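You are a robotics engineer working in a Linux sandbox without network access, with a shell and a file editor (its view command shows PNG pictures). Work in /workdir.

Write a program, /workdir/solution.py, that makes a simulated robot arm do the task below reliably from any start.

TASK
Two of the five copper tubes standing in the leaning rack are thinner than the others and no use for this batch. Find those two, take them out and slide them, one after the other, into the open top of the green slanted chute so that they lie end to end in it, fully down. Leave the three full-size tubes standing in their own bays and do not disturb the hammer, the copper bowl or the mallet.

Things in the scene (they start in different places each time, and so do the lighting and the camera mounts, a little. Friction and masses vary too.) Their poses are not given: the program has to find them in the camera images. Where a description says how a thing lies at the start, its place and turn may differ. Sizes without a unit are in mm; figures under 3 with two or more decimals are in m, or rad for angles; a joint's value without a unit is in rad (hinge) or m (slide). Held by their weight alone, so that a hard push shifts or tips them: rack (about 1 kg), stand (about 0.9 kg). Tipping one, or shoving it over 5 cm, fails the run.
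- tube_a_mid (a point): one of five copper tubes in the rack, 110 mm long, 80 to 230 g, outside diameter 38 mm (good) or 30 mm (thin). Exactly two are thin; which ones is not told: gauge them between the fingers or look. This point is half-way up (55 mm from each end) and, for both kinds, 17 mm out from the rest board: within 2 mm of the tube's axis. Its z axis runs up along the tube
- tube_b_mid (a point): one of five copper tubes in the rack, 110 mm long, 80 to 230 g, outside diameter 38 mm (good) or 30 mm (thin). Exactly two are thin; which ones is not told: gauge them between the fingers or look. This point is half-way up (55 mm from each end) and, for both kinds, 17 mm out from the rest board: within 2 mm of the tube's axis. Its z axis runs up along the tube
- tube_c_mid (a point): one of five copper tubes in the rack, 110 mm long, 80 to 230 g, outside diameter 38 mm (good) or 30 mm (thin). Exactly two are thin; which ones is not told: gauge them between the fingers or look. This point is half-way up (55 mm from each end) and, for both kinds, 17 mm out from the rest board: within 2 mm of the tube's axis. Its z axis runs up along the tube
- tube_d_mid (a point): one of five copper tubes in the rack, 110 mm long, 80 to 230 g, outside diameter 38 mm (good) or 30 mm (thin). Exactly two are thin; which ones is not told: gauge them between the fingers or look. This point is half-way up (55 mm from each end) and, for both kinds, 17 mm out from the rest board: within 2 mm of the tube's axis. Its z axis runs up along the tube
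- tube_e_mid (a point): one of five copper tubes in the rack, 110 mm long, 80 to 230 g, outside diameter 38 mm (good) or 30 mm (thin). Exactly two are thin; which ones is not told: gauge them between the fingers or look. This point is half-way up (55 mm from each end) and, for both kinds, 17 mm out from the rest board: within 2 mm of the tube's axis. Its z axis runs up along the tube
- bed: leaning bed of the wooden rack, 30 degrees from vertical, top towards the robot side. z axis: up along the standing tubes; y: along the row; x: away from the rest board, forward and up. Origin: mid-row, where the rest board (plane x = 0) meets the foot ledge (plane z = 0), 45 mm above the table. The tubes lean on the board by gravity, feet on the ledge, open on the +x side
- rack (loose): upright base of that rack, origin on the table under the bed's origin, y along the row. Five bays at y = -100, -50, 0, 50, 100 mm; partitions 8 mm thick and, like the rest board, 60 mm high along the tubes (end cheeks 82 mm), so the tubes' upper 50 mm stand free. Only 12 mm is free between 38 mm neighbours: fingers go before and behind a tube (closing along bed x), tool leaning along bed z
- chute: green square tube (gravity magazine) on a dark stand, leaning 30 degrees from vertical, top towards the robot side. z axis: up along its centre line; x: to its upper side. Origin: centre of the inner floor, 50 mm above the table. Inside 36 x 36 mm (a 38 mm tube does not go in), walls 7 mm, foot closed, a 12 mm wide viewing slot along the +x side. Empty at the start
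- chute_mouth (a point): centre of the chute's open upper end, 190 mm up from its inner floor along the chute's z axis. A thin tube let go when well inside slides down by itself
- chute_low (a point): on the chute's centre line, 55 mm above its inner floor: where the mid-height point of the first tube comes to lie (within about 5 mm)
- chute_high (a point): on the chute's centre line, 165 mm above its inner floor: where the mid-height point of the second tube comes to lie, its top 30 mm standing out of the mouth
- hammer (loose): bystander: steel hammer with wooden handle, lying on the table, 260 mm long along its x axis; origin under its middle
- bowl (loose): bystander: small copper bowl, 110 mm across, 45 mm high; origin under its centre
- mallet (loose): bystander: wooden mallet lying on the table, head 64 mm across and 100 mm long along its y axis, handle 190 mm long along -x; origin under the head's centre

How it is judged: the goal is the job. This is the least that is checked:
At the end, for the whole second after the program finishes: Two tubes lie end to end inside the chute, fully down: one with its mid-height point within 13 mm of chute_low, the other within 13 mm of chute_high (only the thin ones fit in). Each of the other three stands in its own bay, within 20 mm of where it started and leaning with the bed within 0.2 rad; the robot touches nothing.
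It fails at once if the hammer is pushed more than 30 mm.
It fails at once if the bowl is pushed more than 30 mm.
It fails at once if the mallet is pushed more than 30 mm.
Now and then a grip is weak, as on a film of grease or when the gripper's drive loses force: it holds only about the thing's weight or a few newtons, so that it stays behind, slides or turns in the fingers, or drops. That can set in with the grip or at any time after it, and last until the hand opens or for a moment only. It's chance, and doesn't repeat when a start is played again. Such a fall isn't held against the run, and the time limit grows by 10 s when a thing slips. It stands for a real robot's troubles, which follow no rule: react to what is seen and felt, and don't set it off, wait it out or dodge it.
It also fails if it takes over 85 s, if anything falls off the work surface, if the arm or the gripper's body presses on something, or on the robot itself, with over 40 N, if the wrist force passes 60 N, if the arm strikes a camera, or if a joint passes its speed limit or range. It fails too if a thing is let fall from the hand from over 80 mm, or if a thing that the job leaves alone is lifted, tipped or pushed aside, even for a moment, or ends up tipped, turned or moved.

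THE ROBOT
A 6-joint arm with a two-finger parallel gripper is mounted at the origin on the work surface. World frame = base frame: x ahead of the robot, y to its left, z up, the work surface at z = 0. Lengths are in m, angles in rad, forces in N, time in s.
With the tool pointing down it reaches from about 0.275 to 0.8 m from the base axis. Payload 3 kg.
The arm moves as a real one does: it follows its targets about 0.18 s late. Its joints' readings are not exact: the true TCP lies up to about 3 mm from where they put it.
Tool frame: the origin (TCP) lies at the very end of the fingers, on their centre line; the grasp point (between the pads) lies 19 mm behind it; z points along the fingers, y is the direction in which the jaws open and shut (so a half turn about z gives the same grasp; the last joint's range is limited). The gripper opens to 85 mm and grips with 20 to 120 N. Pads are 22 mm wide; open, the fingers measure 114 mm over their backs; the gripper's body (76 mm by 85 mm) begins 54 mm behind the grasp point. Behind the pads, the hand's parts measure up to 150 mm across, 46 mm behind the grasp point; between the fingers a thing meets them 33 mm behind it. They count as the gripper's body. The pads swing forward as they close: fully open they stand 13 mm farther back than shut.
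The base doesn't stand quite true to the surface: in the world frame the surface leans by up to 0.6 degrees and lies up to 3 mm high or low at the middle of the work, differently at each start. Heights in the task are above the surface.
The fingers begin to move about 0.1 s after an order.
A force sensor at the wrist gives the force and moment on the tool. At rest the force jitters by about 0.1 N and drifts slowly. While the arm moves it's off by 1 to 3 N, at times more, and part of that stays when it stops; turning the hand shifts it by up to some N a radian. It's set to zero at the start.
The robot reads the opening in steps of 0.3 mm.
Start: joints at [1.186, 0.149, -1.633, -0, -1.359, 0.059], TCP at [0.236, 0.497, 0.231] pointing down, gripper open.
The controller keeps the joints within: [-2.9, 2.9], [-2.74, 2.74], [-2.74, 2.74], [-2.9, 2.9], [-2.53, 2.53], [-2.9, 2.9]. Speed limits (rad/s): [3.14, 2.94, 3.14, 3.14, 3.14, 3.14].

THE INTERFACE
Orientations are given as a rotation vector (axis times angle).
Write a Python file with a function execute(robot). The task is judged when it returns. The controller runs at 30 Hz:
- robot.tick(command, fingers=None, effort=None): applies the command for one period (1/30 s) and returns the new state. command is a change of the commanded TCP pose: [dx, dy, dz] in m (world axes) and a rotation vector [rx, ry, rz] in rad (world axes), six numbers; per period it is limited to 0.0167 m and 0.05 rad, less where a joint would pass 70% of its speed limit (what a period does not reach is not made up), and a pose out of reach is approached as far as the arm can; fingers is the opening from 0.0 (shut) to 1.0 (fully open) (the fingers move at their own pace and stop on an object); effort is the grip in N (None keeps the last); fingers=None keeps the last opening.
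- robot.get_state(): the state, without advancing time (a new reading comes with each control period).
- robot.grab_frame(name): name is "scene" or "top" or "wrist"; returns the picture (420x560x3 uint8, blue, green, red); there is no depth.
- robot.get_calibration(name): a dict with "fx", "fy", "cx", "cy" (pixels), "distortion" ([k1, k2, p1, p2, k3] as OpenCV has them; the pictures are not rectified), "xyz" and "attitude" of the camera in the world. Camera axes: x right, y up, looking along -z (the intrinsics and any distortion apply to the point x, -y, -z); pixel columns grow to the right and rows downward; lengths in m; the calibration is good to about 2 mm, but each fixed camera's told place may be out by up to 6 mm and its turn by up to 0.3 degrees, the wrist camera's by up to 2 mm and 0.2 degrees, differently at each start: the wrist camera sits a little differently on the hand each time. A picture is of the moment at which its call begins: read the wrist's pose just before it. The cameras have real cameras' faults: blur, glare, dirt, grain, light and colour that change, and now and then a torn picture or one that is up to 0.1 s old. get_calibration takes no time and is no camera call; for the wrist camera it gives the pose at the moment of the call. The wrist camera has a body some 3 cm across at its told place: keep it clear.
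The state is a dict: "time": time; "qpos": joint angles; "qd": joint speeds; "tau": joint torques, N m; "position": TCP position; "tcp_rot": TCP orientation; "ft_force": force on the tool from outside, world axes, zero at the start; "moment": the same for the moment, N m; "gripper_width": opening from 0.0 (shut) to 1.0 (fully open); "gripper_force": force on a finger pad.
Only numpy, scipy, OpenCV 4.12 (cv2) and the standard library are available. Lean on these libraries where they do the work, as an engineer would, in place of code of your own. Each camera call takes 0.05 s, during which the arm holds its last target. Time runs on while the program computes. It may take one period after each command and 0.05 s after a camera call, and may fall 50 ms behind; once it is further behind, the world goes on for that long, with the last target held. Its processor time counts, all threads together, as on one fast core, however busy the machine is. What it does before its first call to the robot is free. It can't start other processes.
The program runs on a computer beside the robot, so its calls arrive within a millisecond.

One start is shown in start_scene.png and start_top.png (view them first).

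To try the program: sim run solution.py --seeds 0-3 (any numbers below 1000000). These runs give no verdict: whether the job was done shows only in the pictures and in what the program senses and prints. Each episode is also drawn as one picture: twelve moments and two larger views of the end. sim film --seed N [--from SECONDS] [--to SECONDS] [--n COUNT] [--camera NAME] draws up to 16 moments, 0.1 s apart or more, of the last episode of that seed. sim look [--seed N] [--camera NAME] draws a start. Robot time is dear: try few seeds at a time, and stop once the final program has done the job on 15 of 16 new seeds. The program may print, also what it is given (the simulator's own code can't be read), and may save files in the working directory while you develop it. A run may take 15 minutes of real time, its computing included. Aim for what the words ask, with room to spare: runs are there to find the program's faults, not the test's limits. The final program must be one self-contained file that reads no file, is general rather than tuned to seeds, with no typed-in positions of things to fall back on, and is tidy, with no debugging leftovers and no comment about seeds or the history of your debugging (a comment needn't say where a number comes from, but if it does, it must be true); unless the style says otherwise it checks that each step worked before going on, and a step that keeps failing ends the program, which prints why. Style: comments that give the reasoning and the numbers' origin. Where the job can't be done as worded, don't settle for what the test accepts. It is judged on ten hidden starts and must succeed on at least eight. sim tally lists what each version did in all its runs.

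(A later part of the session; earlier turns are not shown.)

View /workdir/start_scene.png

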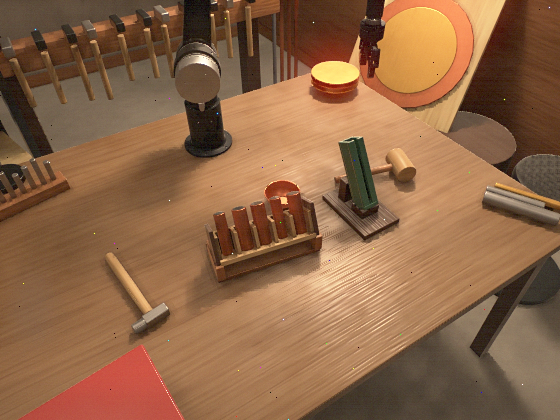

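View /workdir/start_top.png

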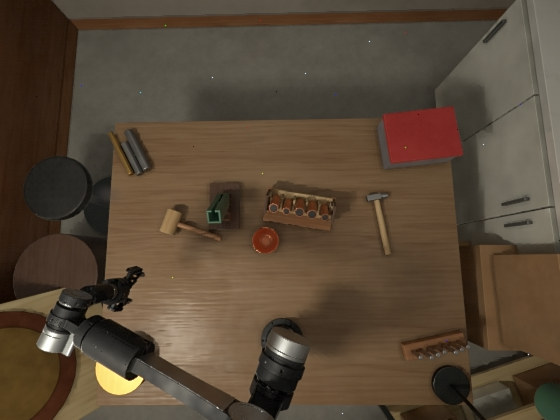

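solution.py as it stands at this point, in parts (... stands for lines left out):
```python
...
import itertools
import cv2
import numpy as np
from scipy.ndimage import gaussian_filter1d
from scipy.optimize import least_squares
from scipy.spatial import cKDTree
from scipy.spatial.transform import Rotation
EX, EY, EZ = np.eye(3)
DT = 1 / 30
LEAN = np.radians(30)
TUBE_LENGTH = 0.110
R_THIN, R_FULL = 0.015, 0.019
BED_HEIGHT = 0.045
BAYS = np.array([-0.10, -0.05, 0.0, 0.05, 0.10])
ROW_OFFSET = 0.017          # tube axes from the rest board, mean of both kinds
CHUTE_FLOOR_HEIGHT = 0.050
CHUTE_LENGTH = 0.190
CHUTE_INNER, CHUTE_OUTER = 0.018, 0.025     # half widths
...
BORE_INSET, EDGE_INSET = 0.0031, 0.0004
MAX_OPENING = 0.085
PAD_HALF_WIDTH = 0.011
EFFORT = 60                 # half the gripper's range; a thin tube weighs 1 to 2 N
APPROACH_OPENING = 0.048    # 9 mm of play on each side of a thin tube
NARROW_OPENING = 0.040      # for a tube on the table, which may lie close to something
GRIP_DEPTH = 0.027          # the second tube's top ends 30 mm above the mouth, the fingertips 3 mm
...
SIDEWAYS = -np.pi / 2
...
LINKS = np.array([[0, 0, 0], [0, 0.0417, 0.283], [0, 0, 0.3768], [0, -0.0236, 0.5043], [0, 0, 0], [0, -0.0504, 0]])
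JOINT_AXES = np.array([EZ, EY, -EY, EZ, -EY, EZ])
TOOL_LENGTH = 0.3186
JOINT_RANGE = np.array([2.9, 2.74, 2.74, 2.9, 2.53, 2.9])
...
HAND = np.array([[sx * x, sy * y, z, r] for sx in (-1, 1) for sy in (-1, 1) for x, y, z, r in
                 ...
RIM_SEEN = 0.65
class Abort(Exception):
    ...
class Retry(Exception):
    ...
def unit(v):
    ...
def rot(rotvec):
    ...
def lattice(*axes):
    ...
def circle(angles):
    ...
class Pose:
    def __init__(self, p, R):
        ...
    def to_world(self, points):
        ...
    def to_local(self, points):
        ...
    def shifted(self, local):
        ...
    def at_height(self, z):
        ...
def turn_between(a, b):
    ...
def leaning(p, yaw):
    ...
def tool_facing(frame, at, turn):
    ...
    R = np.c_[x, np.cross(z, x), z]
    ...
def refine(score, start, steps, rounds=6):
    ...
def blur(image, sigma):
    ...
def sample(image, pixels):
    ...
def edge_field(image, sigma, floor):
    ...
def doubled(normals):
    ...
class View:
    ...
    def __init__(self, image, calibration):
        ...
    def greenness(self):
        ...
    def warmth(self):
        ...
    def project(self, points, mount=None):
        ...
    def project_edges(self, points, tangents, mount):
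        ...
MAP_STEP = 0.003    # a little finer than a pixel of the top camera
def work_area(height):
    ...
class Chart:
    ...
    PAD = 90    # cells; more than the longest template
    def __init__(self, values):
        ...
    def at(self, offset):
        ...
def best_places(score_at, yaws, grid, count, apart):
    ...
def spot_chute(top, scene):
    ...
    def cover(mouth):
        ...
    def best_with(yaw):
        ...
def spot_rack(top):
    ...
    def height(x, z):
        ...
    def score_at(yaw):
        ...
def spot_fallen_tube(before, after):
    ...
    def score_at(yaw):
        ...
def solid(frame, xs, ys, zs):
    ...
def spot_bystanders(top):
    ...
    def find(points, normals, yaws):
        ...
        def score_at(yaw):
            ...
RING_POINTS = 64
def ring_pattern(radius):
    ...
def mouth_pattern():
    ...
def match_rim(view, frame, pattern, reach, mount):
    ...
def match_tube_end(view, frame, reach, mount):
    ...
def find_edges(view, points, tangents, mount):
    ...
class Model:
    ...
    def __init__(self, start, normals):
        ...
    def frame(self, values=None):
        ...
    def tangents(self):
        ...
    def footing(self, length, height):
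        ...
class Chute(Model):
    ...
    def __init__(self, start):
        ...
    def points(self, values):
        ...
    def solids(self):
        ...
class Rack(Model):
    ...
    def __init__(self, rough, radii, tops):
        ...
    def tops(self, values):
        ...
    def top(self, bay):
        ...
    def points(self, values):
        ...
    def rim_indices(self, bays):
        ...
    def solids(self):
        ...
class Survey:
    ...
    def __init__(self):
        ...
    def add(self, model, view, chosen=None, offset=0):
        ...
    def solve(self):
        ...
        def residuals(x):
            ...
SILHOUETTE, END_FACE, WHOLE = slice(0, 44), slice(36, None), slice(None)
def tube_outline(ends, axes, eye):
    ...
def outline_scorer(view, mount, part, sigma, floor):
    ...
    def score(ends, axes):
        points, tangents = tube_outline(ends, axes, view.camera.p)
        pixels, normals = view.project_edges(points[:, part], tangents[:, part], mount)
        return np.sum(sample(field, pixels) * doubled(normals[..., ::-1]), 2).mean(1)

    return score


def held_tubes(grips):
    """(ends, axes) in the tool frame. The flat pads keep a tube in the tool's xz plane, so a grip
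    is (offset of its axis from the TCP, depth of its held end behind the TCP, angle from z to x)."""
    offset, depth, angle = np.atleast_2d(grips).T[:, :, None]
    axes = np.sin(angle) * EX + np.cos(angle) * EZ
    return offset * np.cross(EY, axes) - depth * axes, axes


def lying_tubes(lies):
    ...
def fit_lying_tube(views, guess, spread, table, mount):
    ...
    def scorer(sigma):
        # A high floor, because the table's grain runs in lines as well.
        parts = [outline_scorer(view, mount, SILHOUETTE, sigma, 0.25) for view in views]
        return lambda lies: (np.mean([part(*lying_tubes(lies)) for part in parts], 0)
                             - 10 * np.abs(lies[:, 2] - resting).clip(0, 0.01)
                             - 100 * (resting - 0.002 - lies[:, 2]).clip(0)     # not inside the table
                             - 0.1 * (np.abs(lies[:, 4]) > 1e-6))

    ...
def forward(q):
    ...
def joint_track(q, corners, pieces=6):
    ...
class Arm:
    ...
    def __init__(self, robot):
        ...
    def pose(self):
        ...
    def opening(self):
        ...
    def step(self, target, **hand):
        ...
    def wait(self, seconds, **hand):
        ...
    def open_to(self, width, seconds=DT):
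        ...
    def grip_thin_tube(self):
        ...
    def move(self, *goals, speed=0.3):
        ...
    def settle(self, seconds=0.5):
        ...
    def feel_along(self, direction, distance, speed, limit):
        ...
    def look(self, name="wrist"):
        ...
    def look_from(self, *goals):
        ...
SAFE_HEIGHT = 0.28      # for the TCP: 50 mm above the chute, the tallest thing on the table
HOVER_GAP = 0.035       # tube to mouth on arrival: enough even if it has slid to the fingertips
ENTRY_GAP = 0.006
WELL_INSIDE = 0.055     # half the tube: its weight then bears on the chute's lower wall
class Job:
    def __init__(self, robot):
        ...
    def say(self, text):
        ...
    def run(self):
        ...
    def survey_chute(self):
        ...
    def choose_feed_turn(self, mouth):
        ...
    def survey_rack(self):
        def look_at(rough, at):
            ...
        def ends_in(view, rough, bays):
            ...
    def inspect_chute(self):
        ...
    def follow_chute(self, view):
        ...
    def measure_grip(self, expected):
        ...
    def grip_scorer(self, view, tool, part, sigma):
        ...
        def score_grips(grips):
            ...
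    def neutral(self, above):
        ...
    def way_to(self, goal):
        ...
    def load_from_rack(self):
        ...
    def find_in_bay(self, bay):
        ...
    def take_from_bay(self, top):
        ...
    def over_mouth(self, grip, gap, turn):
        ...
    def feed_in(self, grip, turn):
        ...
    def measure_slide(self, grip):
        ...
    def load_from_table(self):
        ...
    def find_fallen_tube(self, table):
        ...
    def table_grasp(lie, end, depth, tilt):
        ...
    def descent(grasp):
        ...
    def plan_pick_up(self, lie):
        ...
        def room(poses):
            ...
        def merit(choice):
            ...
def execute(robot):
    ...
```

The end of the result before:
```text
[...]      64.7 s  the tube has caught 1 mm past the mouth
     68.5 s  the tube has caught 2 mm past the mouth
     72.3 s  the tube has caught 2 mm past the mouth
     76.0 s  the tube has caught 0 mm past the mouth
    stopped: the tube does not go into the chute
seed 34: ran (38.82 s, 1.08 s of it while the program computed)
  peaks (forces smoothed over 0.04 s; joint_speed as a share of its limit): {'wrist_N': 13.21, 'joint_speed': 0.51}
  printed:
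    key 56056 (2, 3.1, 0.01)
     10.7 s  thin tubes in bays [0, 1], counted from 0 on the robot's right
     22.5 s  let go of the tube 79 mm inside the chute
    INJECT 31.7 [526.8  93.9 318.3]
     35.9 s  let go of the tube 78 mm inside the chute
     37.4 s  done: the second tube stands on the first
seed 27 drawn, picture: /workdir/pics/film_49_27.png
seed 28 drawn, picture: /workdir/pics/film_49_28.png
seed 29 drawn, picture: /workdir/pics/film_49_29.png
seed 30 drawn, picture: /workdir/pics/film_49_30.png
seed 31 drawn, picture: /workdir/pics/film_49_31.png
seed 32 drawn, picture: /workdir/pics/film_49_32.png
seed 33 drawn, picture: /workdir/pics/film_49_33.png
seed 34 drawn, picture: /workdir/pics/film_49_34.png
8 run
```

```bash
cd /workdir; python3 - <<'E'
import pickle,cv2,numpy as np
rows=[]
for k in (75851,17729,28399):
    fr,log=pickle.load(open(f'data/r_{k}.pkl','rb'));fr=fr[::3]
    i=[j for j,f in enumerate(fr) if f[0]=='top'][-1]
    rows.append(np.hstack([(255*(fr[i+j][1]/255)**.6).astype(np.uint8)[:,130:500] for j in (2,3,4,5,7)]))
cv2.imwrite('m.png',np.vstack(rows))
rows=[]
for k in (62445,71141):
    fr,log=pickle.load(open(f'data/r_{k}.pkl','rb'));fr=fr[::3]
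    i=[j for j,f in enumerate(fr) if f[0]=='top'][-1]
    rows.append(np.hstack([cv2.resize(fr[i][1][120:330,120:400],(560,420)),fr[i+2][1],fr[i+3][1]]))
cv2.imwrite('m2.png',np.vstack(rows))
E
```

View /workdir/m.png

View /workdir/m2.png

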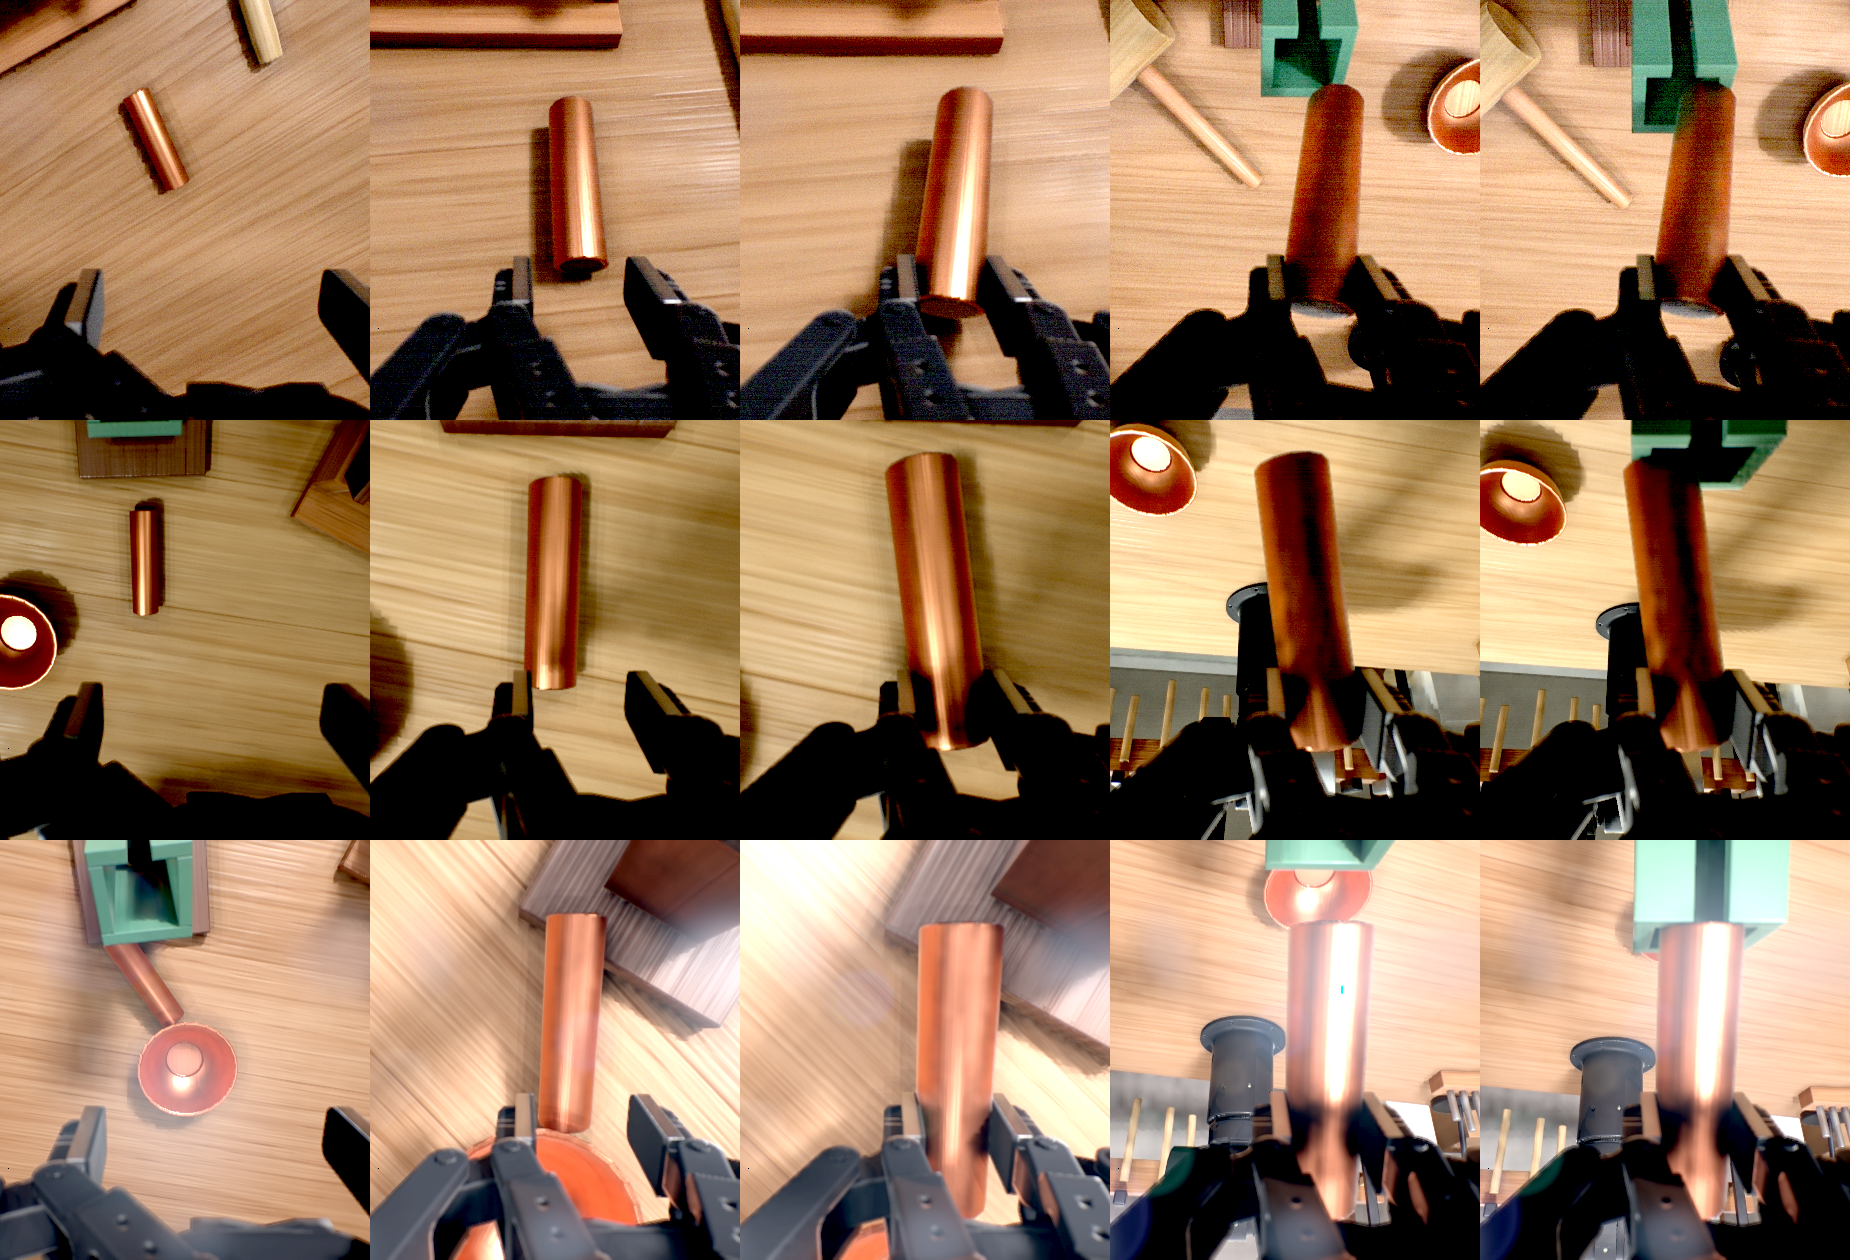

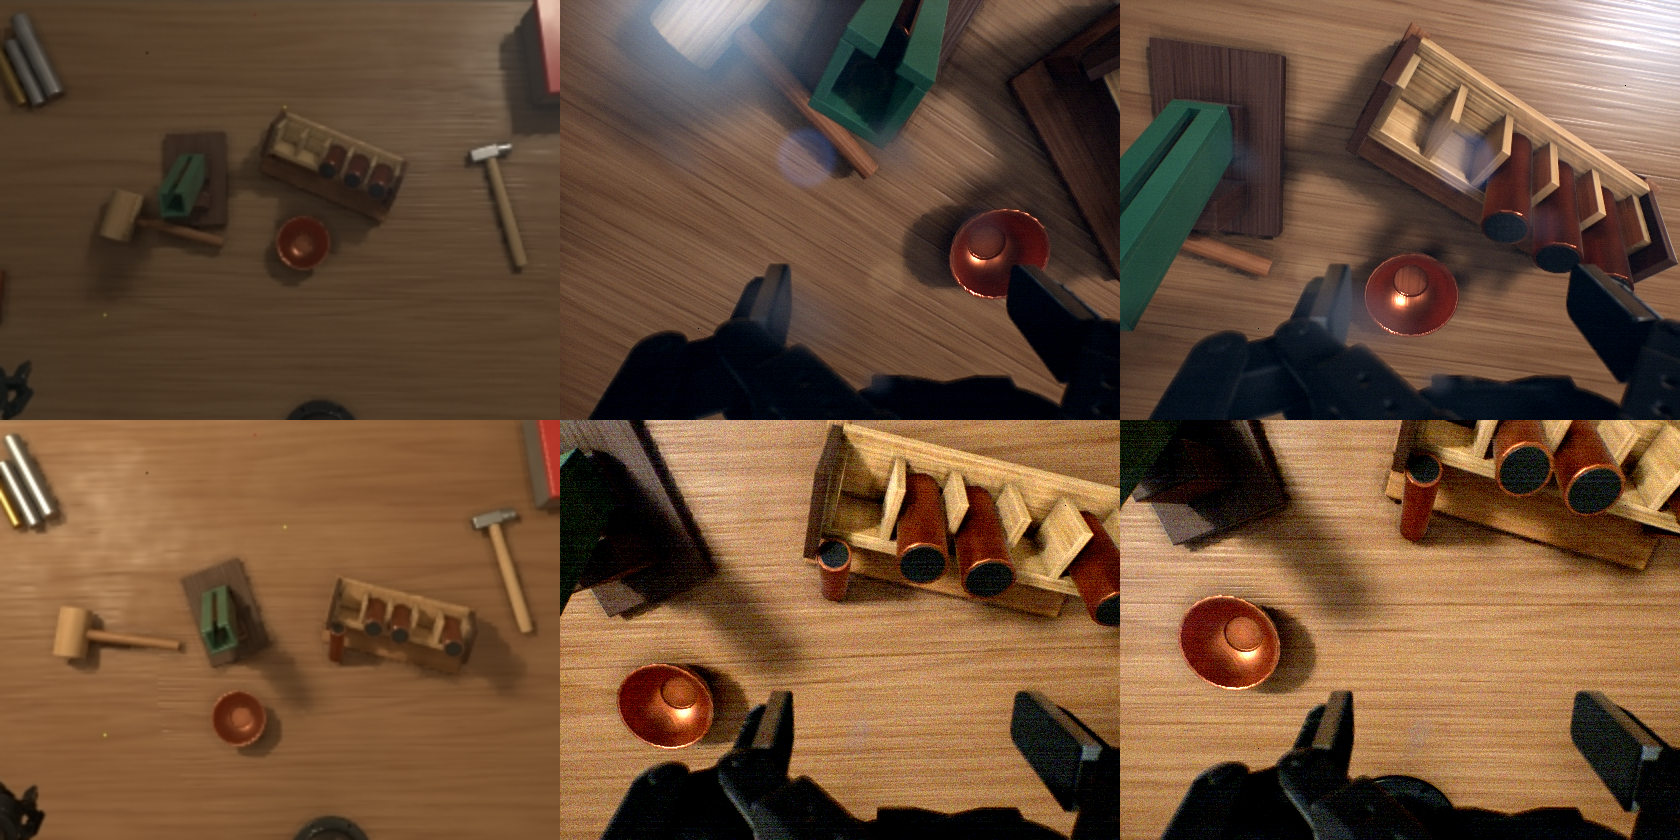

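```bash
cd /workdir; cat > t15.py <<'E'
from solution import *
import pickle
np.set_printoptions(precision=1,suppress=True,linewidth=160)
ims=[]
def survey(V):
    c=spot_chute(V[0],V[1]);S=Survey();ch=None
    for v in V[2:5]:
        g=ch.frame() if ch else c
        sc,m=max((match_rim(v,Pose(g.p,rot(y*EZ)@g.R),mouth_pattern(),.025,S.mount) for y in ([0] if ch else np.radians(np.arange(-16,17,4)))),key=lambda m:m[0])
        ch=ch or Chute(m);S.add(ch,v,offset=m.p-ch.frame().p)
    return S.mount
def draw(v,e,a,m):
    P,_=tube_outline(e,a,v.camera.p);im=cv2.resize((255*(v.image/255)**.6).astype(np.uint8),None,fx=2,fy=2)
    px=v.project(P[0,SILHOUETTE],m)*2+.5
    for p in px:cv2.circle(im,tuple(np.round(p).astype(int).tolist()),2,(0,255,0),-1)
    c=np.clip(px.mean(0).astype(int)-[110,300],0,[900,240]);return im[c[1]:c[1]+600,c[0]:c[0]+220]
C={75851:([365.9,-237.,13.6,173.7,0],[366.4,-237.5,14.6,173.4,0],[4,22,45]),17729:([416.9,57.2,18.,11.4,0],[416.4,56.8,15.3,10.5,0],[9,22,75]),28399:([488.3,86.9,24.1,44,0],[484,83.8,17.7,45.7,0],[9,36,75]),67676:([421.6,-100.7,9,68.7,0],[422.8,-102.8,15,67.9,0],[4,22,45]),68636:([559.7,-74.4,16.8,142.5,0],[560,-74.8,17.8,142.4,0],[6,22,60]),42974:([669.5,88.6,15.6,42,0],[670.2,89,17.1,41.7,0],[8,22,75])}
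for k,(l2,l1,g) in C.items():
    fr,log=pickle.load(open(f'data/r_{k}.pkl','rb'));fr=fr[::3];V=[View(f[1],f[2]) for f in fr];m=survey(V)
    i=[j for j,f in enumerate(fr) if f[0]=='top'][1]
    j=[j for j in range(i+2,len(fr)) if fr[j][3]['position'][2]<.1][0]
    lie=np.array(l2)/[1e3,1e3,1e3,57.3,57.3]
    st=fr[j+1][3];T=Pose(st['position'],rot(st['tcp_rot']));g=np.r_[np.array(g)/[1e3,1e3,57.3],0]
    def held(G):
        e,a=held_tubes(G[:,:3]);a2=a*np.cos(G[:,3:])+EY*np.sin(G[:,3:]);piv=e+a*G[:,1:2]/2
        return T.to_world(piv-a2*G[:,1:2]/2),a2@T.R.T
    sc=outline_scorer(V[j+1],m,SILHOUETTE,1.2,.25)
    s,b=max((refine(lambda G:sc(*held(G)),g+[0,0,0,q],[.001,.001,.01,.01],10) for q in np.radians(np.arange(-12,13,2))),key=lambda r:r[0])
    print(k,'width',round(st['gripper_width']*85,1),round(sc(*held(g[None]))[0],2),round(s,2),g*[1e3,1e3,57.3,57.3],b*[1e3,1e3,57.3,57.3])
    ims.append(np.hstack([draw(V[j-1],*lying_tubes(lie),m),draw(V[j],*lying_tubes(lie),m),draw(V[j+1],*held(b[None]),m)]))
cv2.imwrite('m.png',np.vstack([np.hstack(ims[:3]),np.hstack(ims[3:])]))
E
python3 t15.py
```

View /workdir/m.png

```text
75851 width 28.8 0.16 0.62 [ 4. 22. 45.  0.] [ 3.1 17.7 46.3  8.4]
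17729 width 29.0 0.12 0.66 [ 9. 22. 75.  0.] [ 9.3 19.4 72.8 -7. ]
28399 width 27.7 0.46 0.5 [ 9. 36. 75.  0.] [ 7.5 35.5 74.7 -0. ]
67676 width 29.0 0.3 0.72 [ 4. 22. 45.  0.] [ 6.1 21.1 44.6  5.9]
68636 width 27.7 0.42 0.48 [ 6. 22. 60.  0.] [ 2.7 20.5 62.2  0.2]
42974 width 27.7 0.58 0.66 [ 8. 22. 75.  0.] [ 6.8 20.9 74.7  0.5]
```

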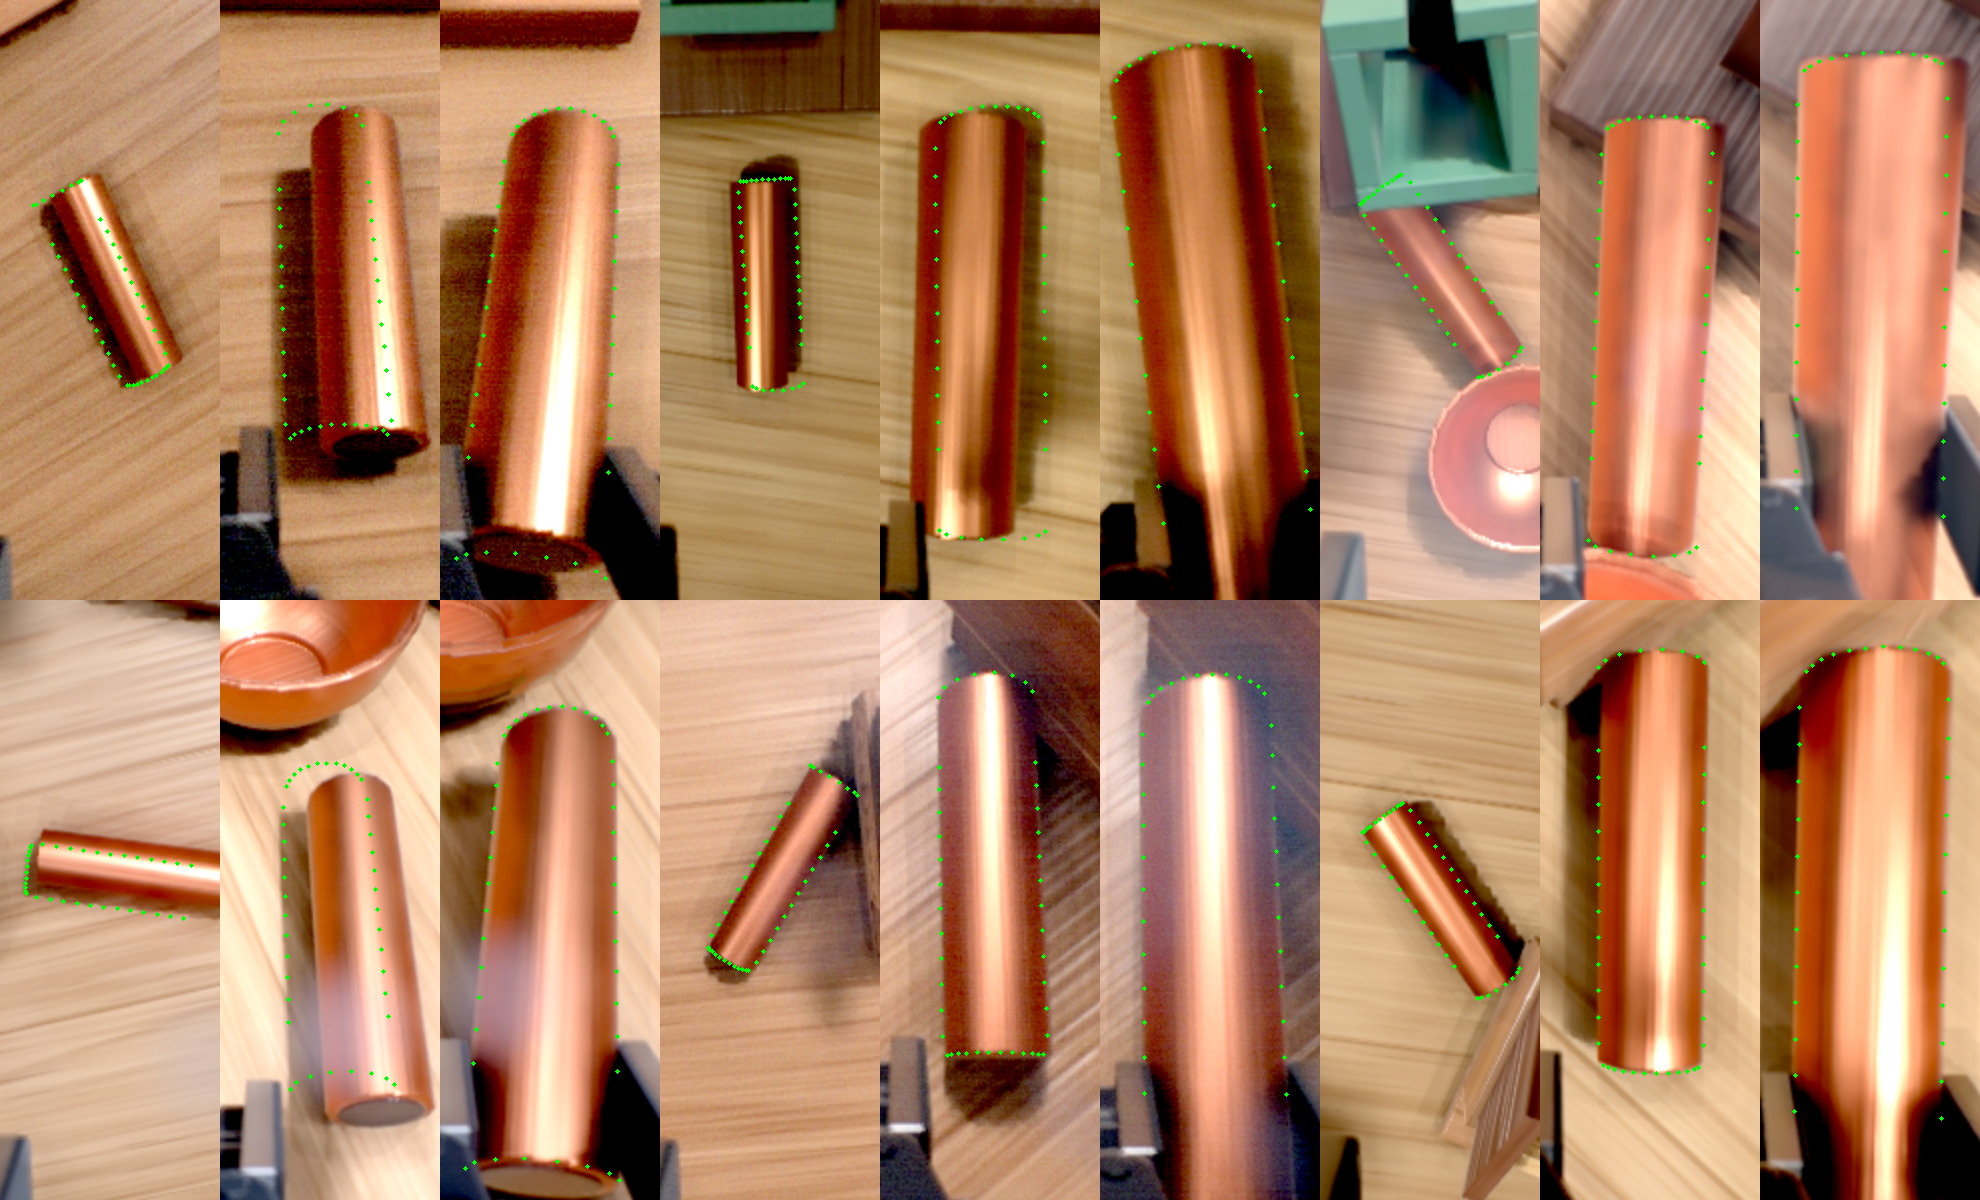

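```bash
cd /workdir; python3 - <<'E'
s=open('/workdir/solution.py').read()
def rep(a,b):
    global s
    assert s.count(a)==1,(s.count(a),a)
    s=s.replace(a,b)
rep('''def held_tubes(grips):''','''def silhouette_scorer(view, mount, sigma):
    """Like outline_scorer, for a tube seen from the side. There its highlight and its shadow make
    edges as straight as its own, but only its own have redder colour inside than outside."""
    plain = outline_scorer(view, mount, SILHOUETTE, sigma, 0.25)
    redness = np.log(view.image[..., 2] + 10) - np.log(view.image[..., 1] + 10)
    rise = np.dstack(np.gradient(blur(redness, sigma))[::-1])
    rise /= np.linalg.norm(rise, axis=2, keepdims=True) + 0.03 / sigma

    def score(ends, axes):
        points, tangents = tube_outline(ends, axes, view.camera.p)
        pixels, normals = view.project_edges(points[:, SILHOUETTE], tangents[:, SILHOUETTE], mount)
        inward = normals * np.sign(np.sum(normals * (pixels.mean(1, keepdims=True) - pixels), 2, keepdims=True))
        return 0.7 * np.sum(sample(rise, pixels) * inward, 2).mean(1) + 0.3 * plain(ends, axes)

    return score


def held_tubes(grips):''')
rep('''        # A high floor, because the table's grain runs in lines as well.
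        parts = [outline_scorer(view, mount, SILHOUETTE, sigma, 0.25) for view in views]''','''        parts = [silhouette_scorer(view, mount, sigma) for view in views]''')
open('/workdir/solution.py','w').write(s)
E
cat > t16.py <<'E'
exec(open('t15.py').read().split('C={')[0])
import time
C={75851:([366.4,-237.5,14.6,173.4,0],[4,22,45]),17729:([416.4,56.8,15.3,10.5,0],[9,22,75]),28399:([484,83.8,17.7,45.7,0],[9,36,75]),67676:([422.8,-102.8,15,67.9,0],[4,22,45]),68636:([560,-74.8,17.8,142.4,0],[6,22,60]),42974:([670.2,89,17.1,41.7,0],[8,22,75]),7797:([612.6,170,15.4,33.4,0],[6,22,60]),68381:([747.2,45.4,18,97.9,0],[3,23,45]),27912:([338.4,145.3,14.7,147,0],[4,22,45])}
U=np.array([1e3,1e3,1e3,57.3,57.3])
for k,(l1,g) in C.items():
    fr,log=pickle.load(open(f'data/r_{k}.pkl','rb'));fr=fr[::3];V=[View(f[1],f[2]) for f in fr];m=survey(V)
    i=[j for j,f in enumerate(fr) if f[0]=='top'][1]
    j=[j for j in range(i+2,len(fr)) if fr[j][3]['position'][2]<.1][0]
    lie=np.array(l1)/U;table=lie[2]-.015;t=time.time()
    spread = lattice(*[np.arange(-0.024, 0.025, 0.003)] * 2, [0], np.radians(np.arange(-20, 21, 4)), [0])
    s1,a=fit_lying_tube([V[j-1]],lie+[.007,-.005,0,.1,0],spread,table,m);t1=time.time()
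    spread = lattice(*[np.arange(-0.004, 0.005, 0.002)] * 2, np.arange(0, 0.022, 0.003), [0],[-0.3, -0.2, -0.1, 0, 0.1, 0.2, 0.3])
    s2,b=fit_lying_tube([V[j-1],V[j]],np.r_[a[:2],lie[2],a[3],0],spread,table,m);t2=time.time()
    st=fr[j+1][3];T=Pose(st['position'],rot(st['tcp_rot']));g=np.array(g)/[1e3,1e3,57.3]
    sc=silhouette_scorer(V[j+1],m,1.2)
    def held(G):
        e,a=held_tubes(G);return T.to_world(e),a@T.R.T
    s3,c=refine(lambda G:sc(*held(G)),g,[.001,.001,.015],8)
    print(k,round(s1,2),a*U,round(s2,2),b*U,'held',round(s3,2),(c-g)*[1e3,1e3,57.3],round(t1-t,2),round(t2-t1,2))
    ims.append(np.hstack([draw(V[j-1],*lying_tubes(b),m),draw(V[j],*lying_tubes(b),m),draw(V[j+1],*held(c),m)]))
cv2.imwrite('m.png',cv2.resize(np.vstack([np.hstack(ims[i:i+3]) for i in(0,3,6)]),None,fx=.85,fy=.85))
for k,ls in {35682:[[321,123,14.3,34,0],[387,114,14,113,0]],62445:[[402,266,19,75,0],[572,61,19,68,0]],71141:[[452,-22,17,177,0],[350,13,17,147,0],[392,-220,17,79,0]]}.items():
    fr,log=pickle.load(open(f'data/r_{k}.pkl','rb'));fr=fr[::3]
    spread = lattice(*[np.arange(-0.024, 0.025, 0.003)] * 2, [0], np.radians(np.arange(-20, 21, 4)), [0])
    print('false',[round(fit_lying_tube([View(f[1],f[2])],np.array(l)/U,spread,l[2]/1e3-.015,None)[0],2) for f,l in zip(fr[-len(ls):],ls)])
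E
python3 t16.py
```

View /workdir/m.png

```text
75851 0.76 [ 365.6 -246.1   14.6  173.5    0. ] 0.7 [ 362.8 -247.    13.6  172.7    0. ] held 0.19 [ 1.6 -0.7 -0.5] 0.57 0.53
17729 0.81 [415.4  64.   15.3   8.6   0. ] 0.79 [415.4  63.5  15.3   8.6   0. ] held 0.03 [ 2.6 -0.8  3.6] 0.3 0.5
28399 0.54 [486.5  85.6  17.7  45.3   0. ] 0.52 [489.   86.7  24.7  42.1   0. ] held 0.5 [1.3 0.  3.6] 0.31 0.51
67676 0.77 [ 428.4 -108.3   15.    68.9    0. ] 0.6 [ 426.9 -111.9   13.    69.3    0. ] held 0.13 [-0.4  1.2 -0.7] 0.31 0.51
68636 0.64 [559.  -73.9  17.8 143.7   0. ] 0.63 [559.1 -74.2  17.8 143.2   0. ] held 0.5 [-3.  -1.   3.6] 0.31 0.52
42974 0.81 [671.2  88.9  17.1  41.6   0. ] 0.77 [670.   88.3  17.1  41.8   0. ] held 0.61 [-2.1 -0.9  2.6] 0.32 0.54
7797 0.7 [609.8 175.2  15.4  32.7   0. ] 0.65 [607.5 173.8  15.4  33.8   0. ] held 0.66 [-3.2  0.1  2.3] 0.33 0.55
68381 0.72 [746.2  45.   18.   96.3   0. ] 0.63 [746.7  44.   18.   97.6   0. ] held 0.57 [-0.1  0.9  0.3] 0.32 0.54
27912 0.62 [344.8 153.9  14.7 146.8   0. ] 0.64 [341.8 152.4  14.7 147.1   0. ] held 0.21 [ 2.1  0.1 -1.2] 0.33 0.53
false [np.float64(0.35), np.float64(0.42)]
false [np.float64(0.32), np.float64(0.31)]
false [np.float64(0.33), np.float64(0.15), np.float64(0.24)]
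```

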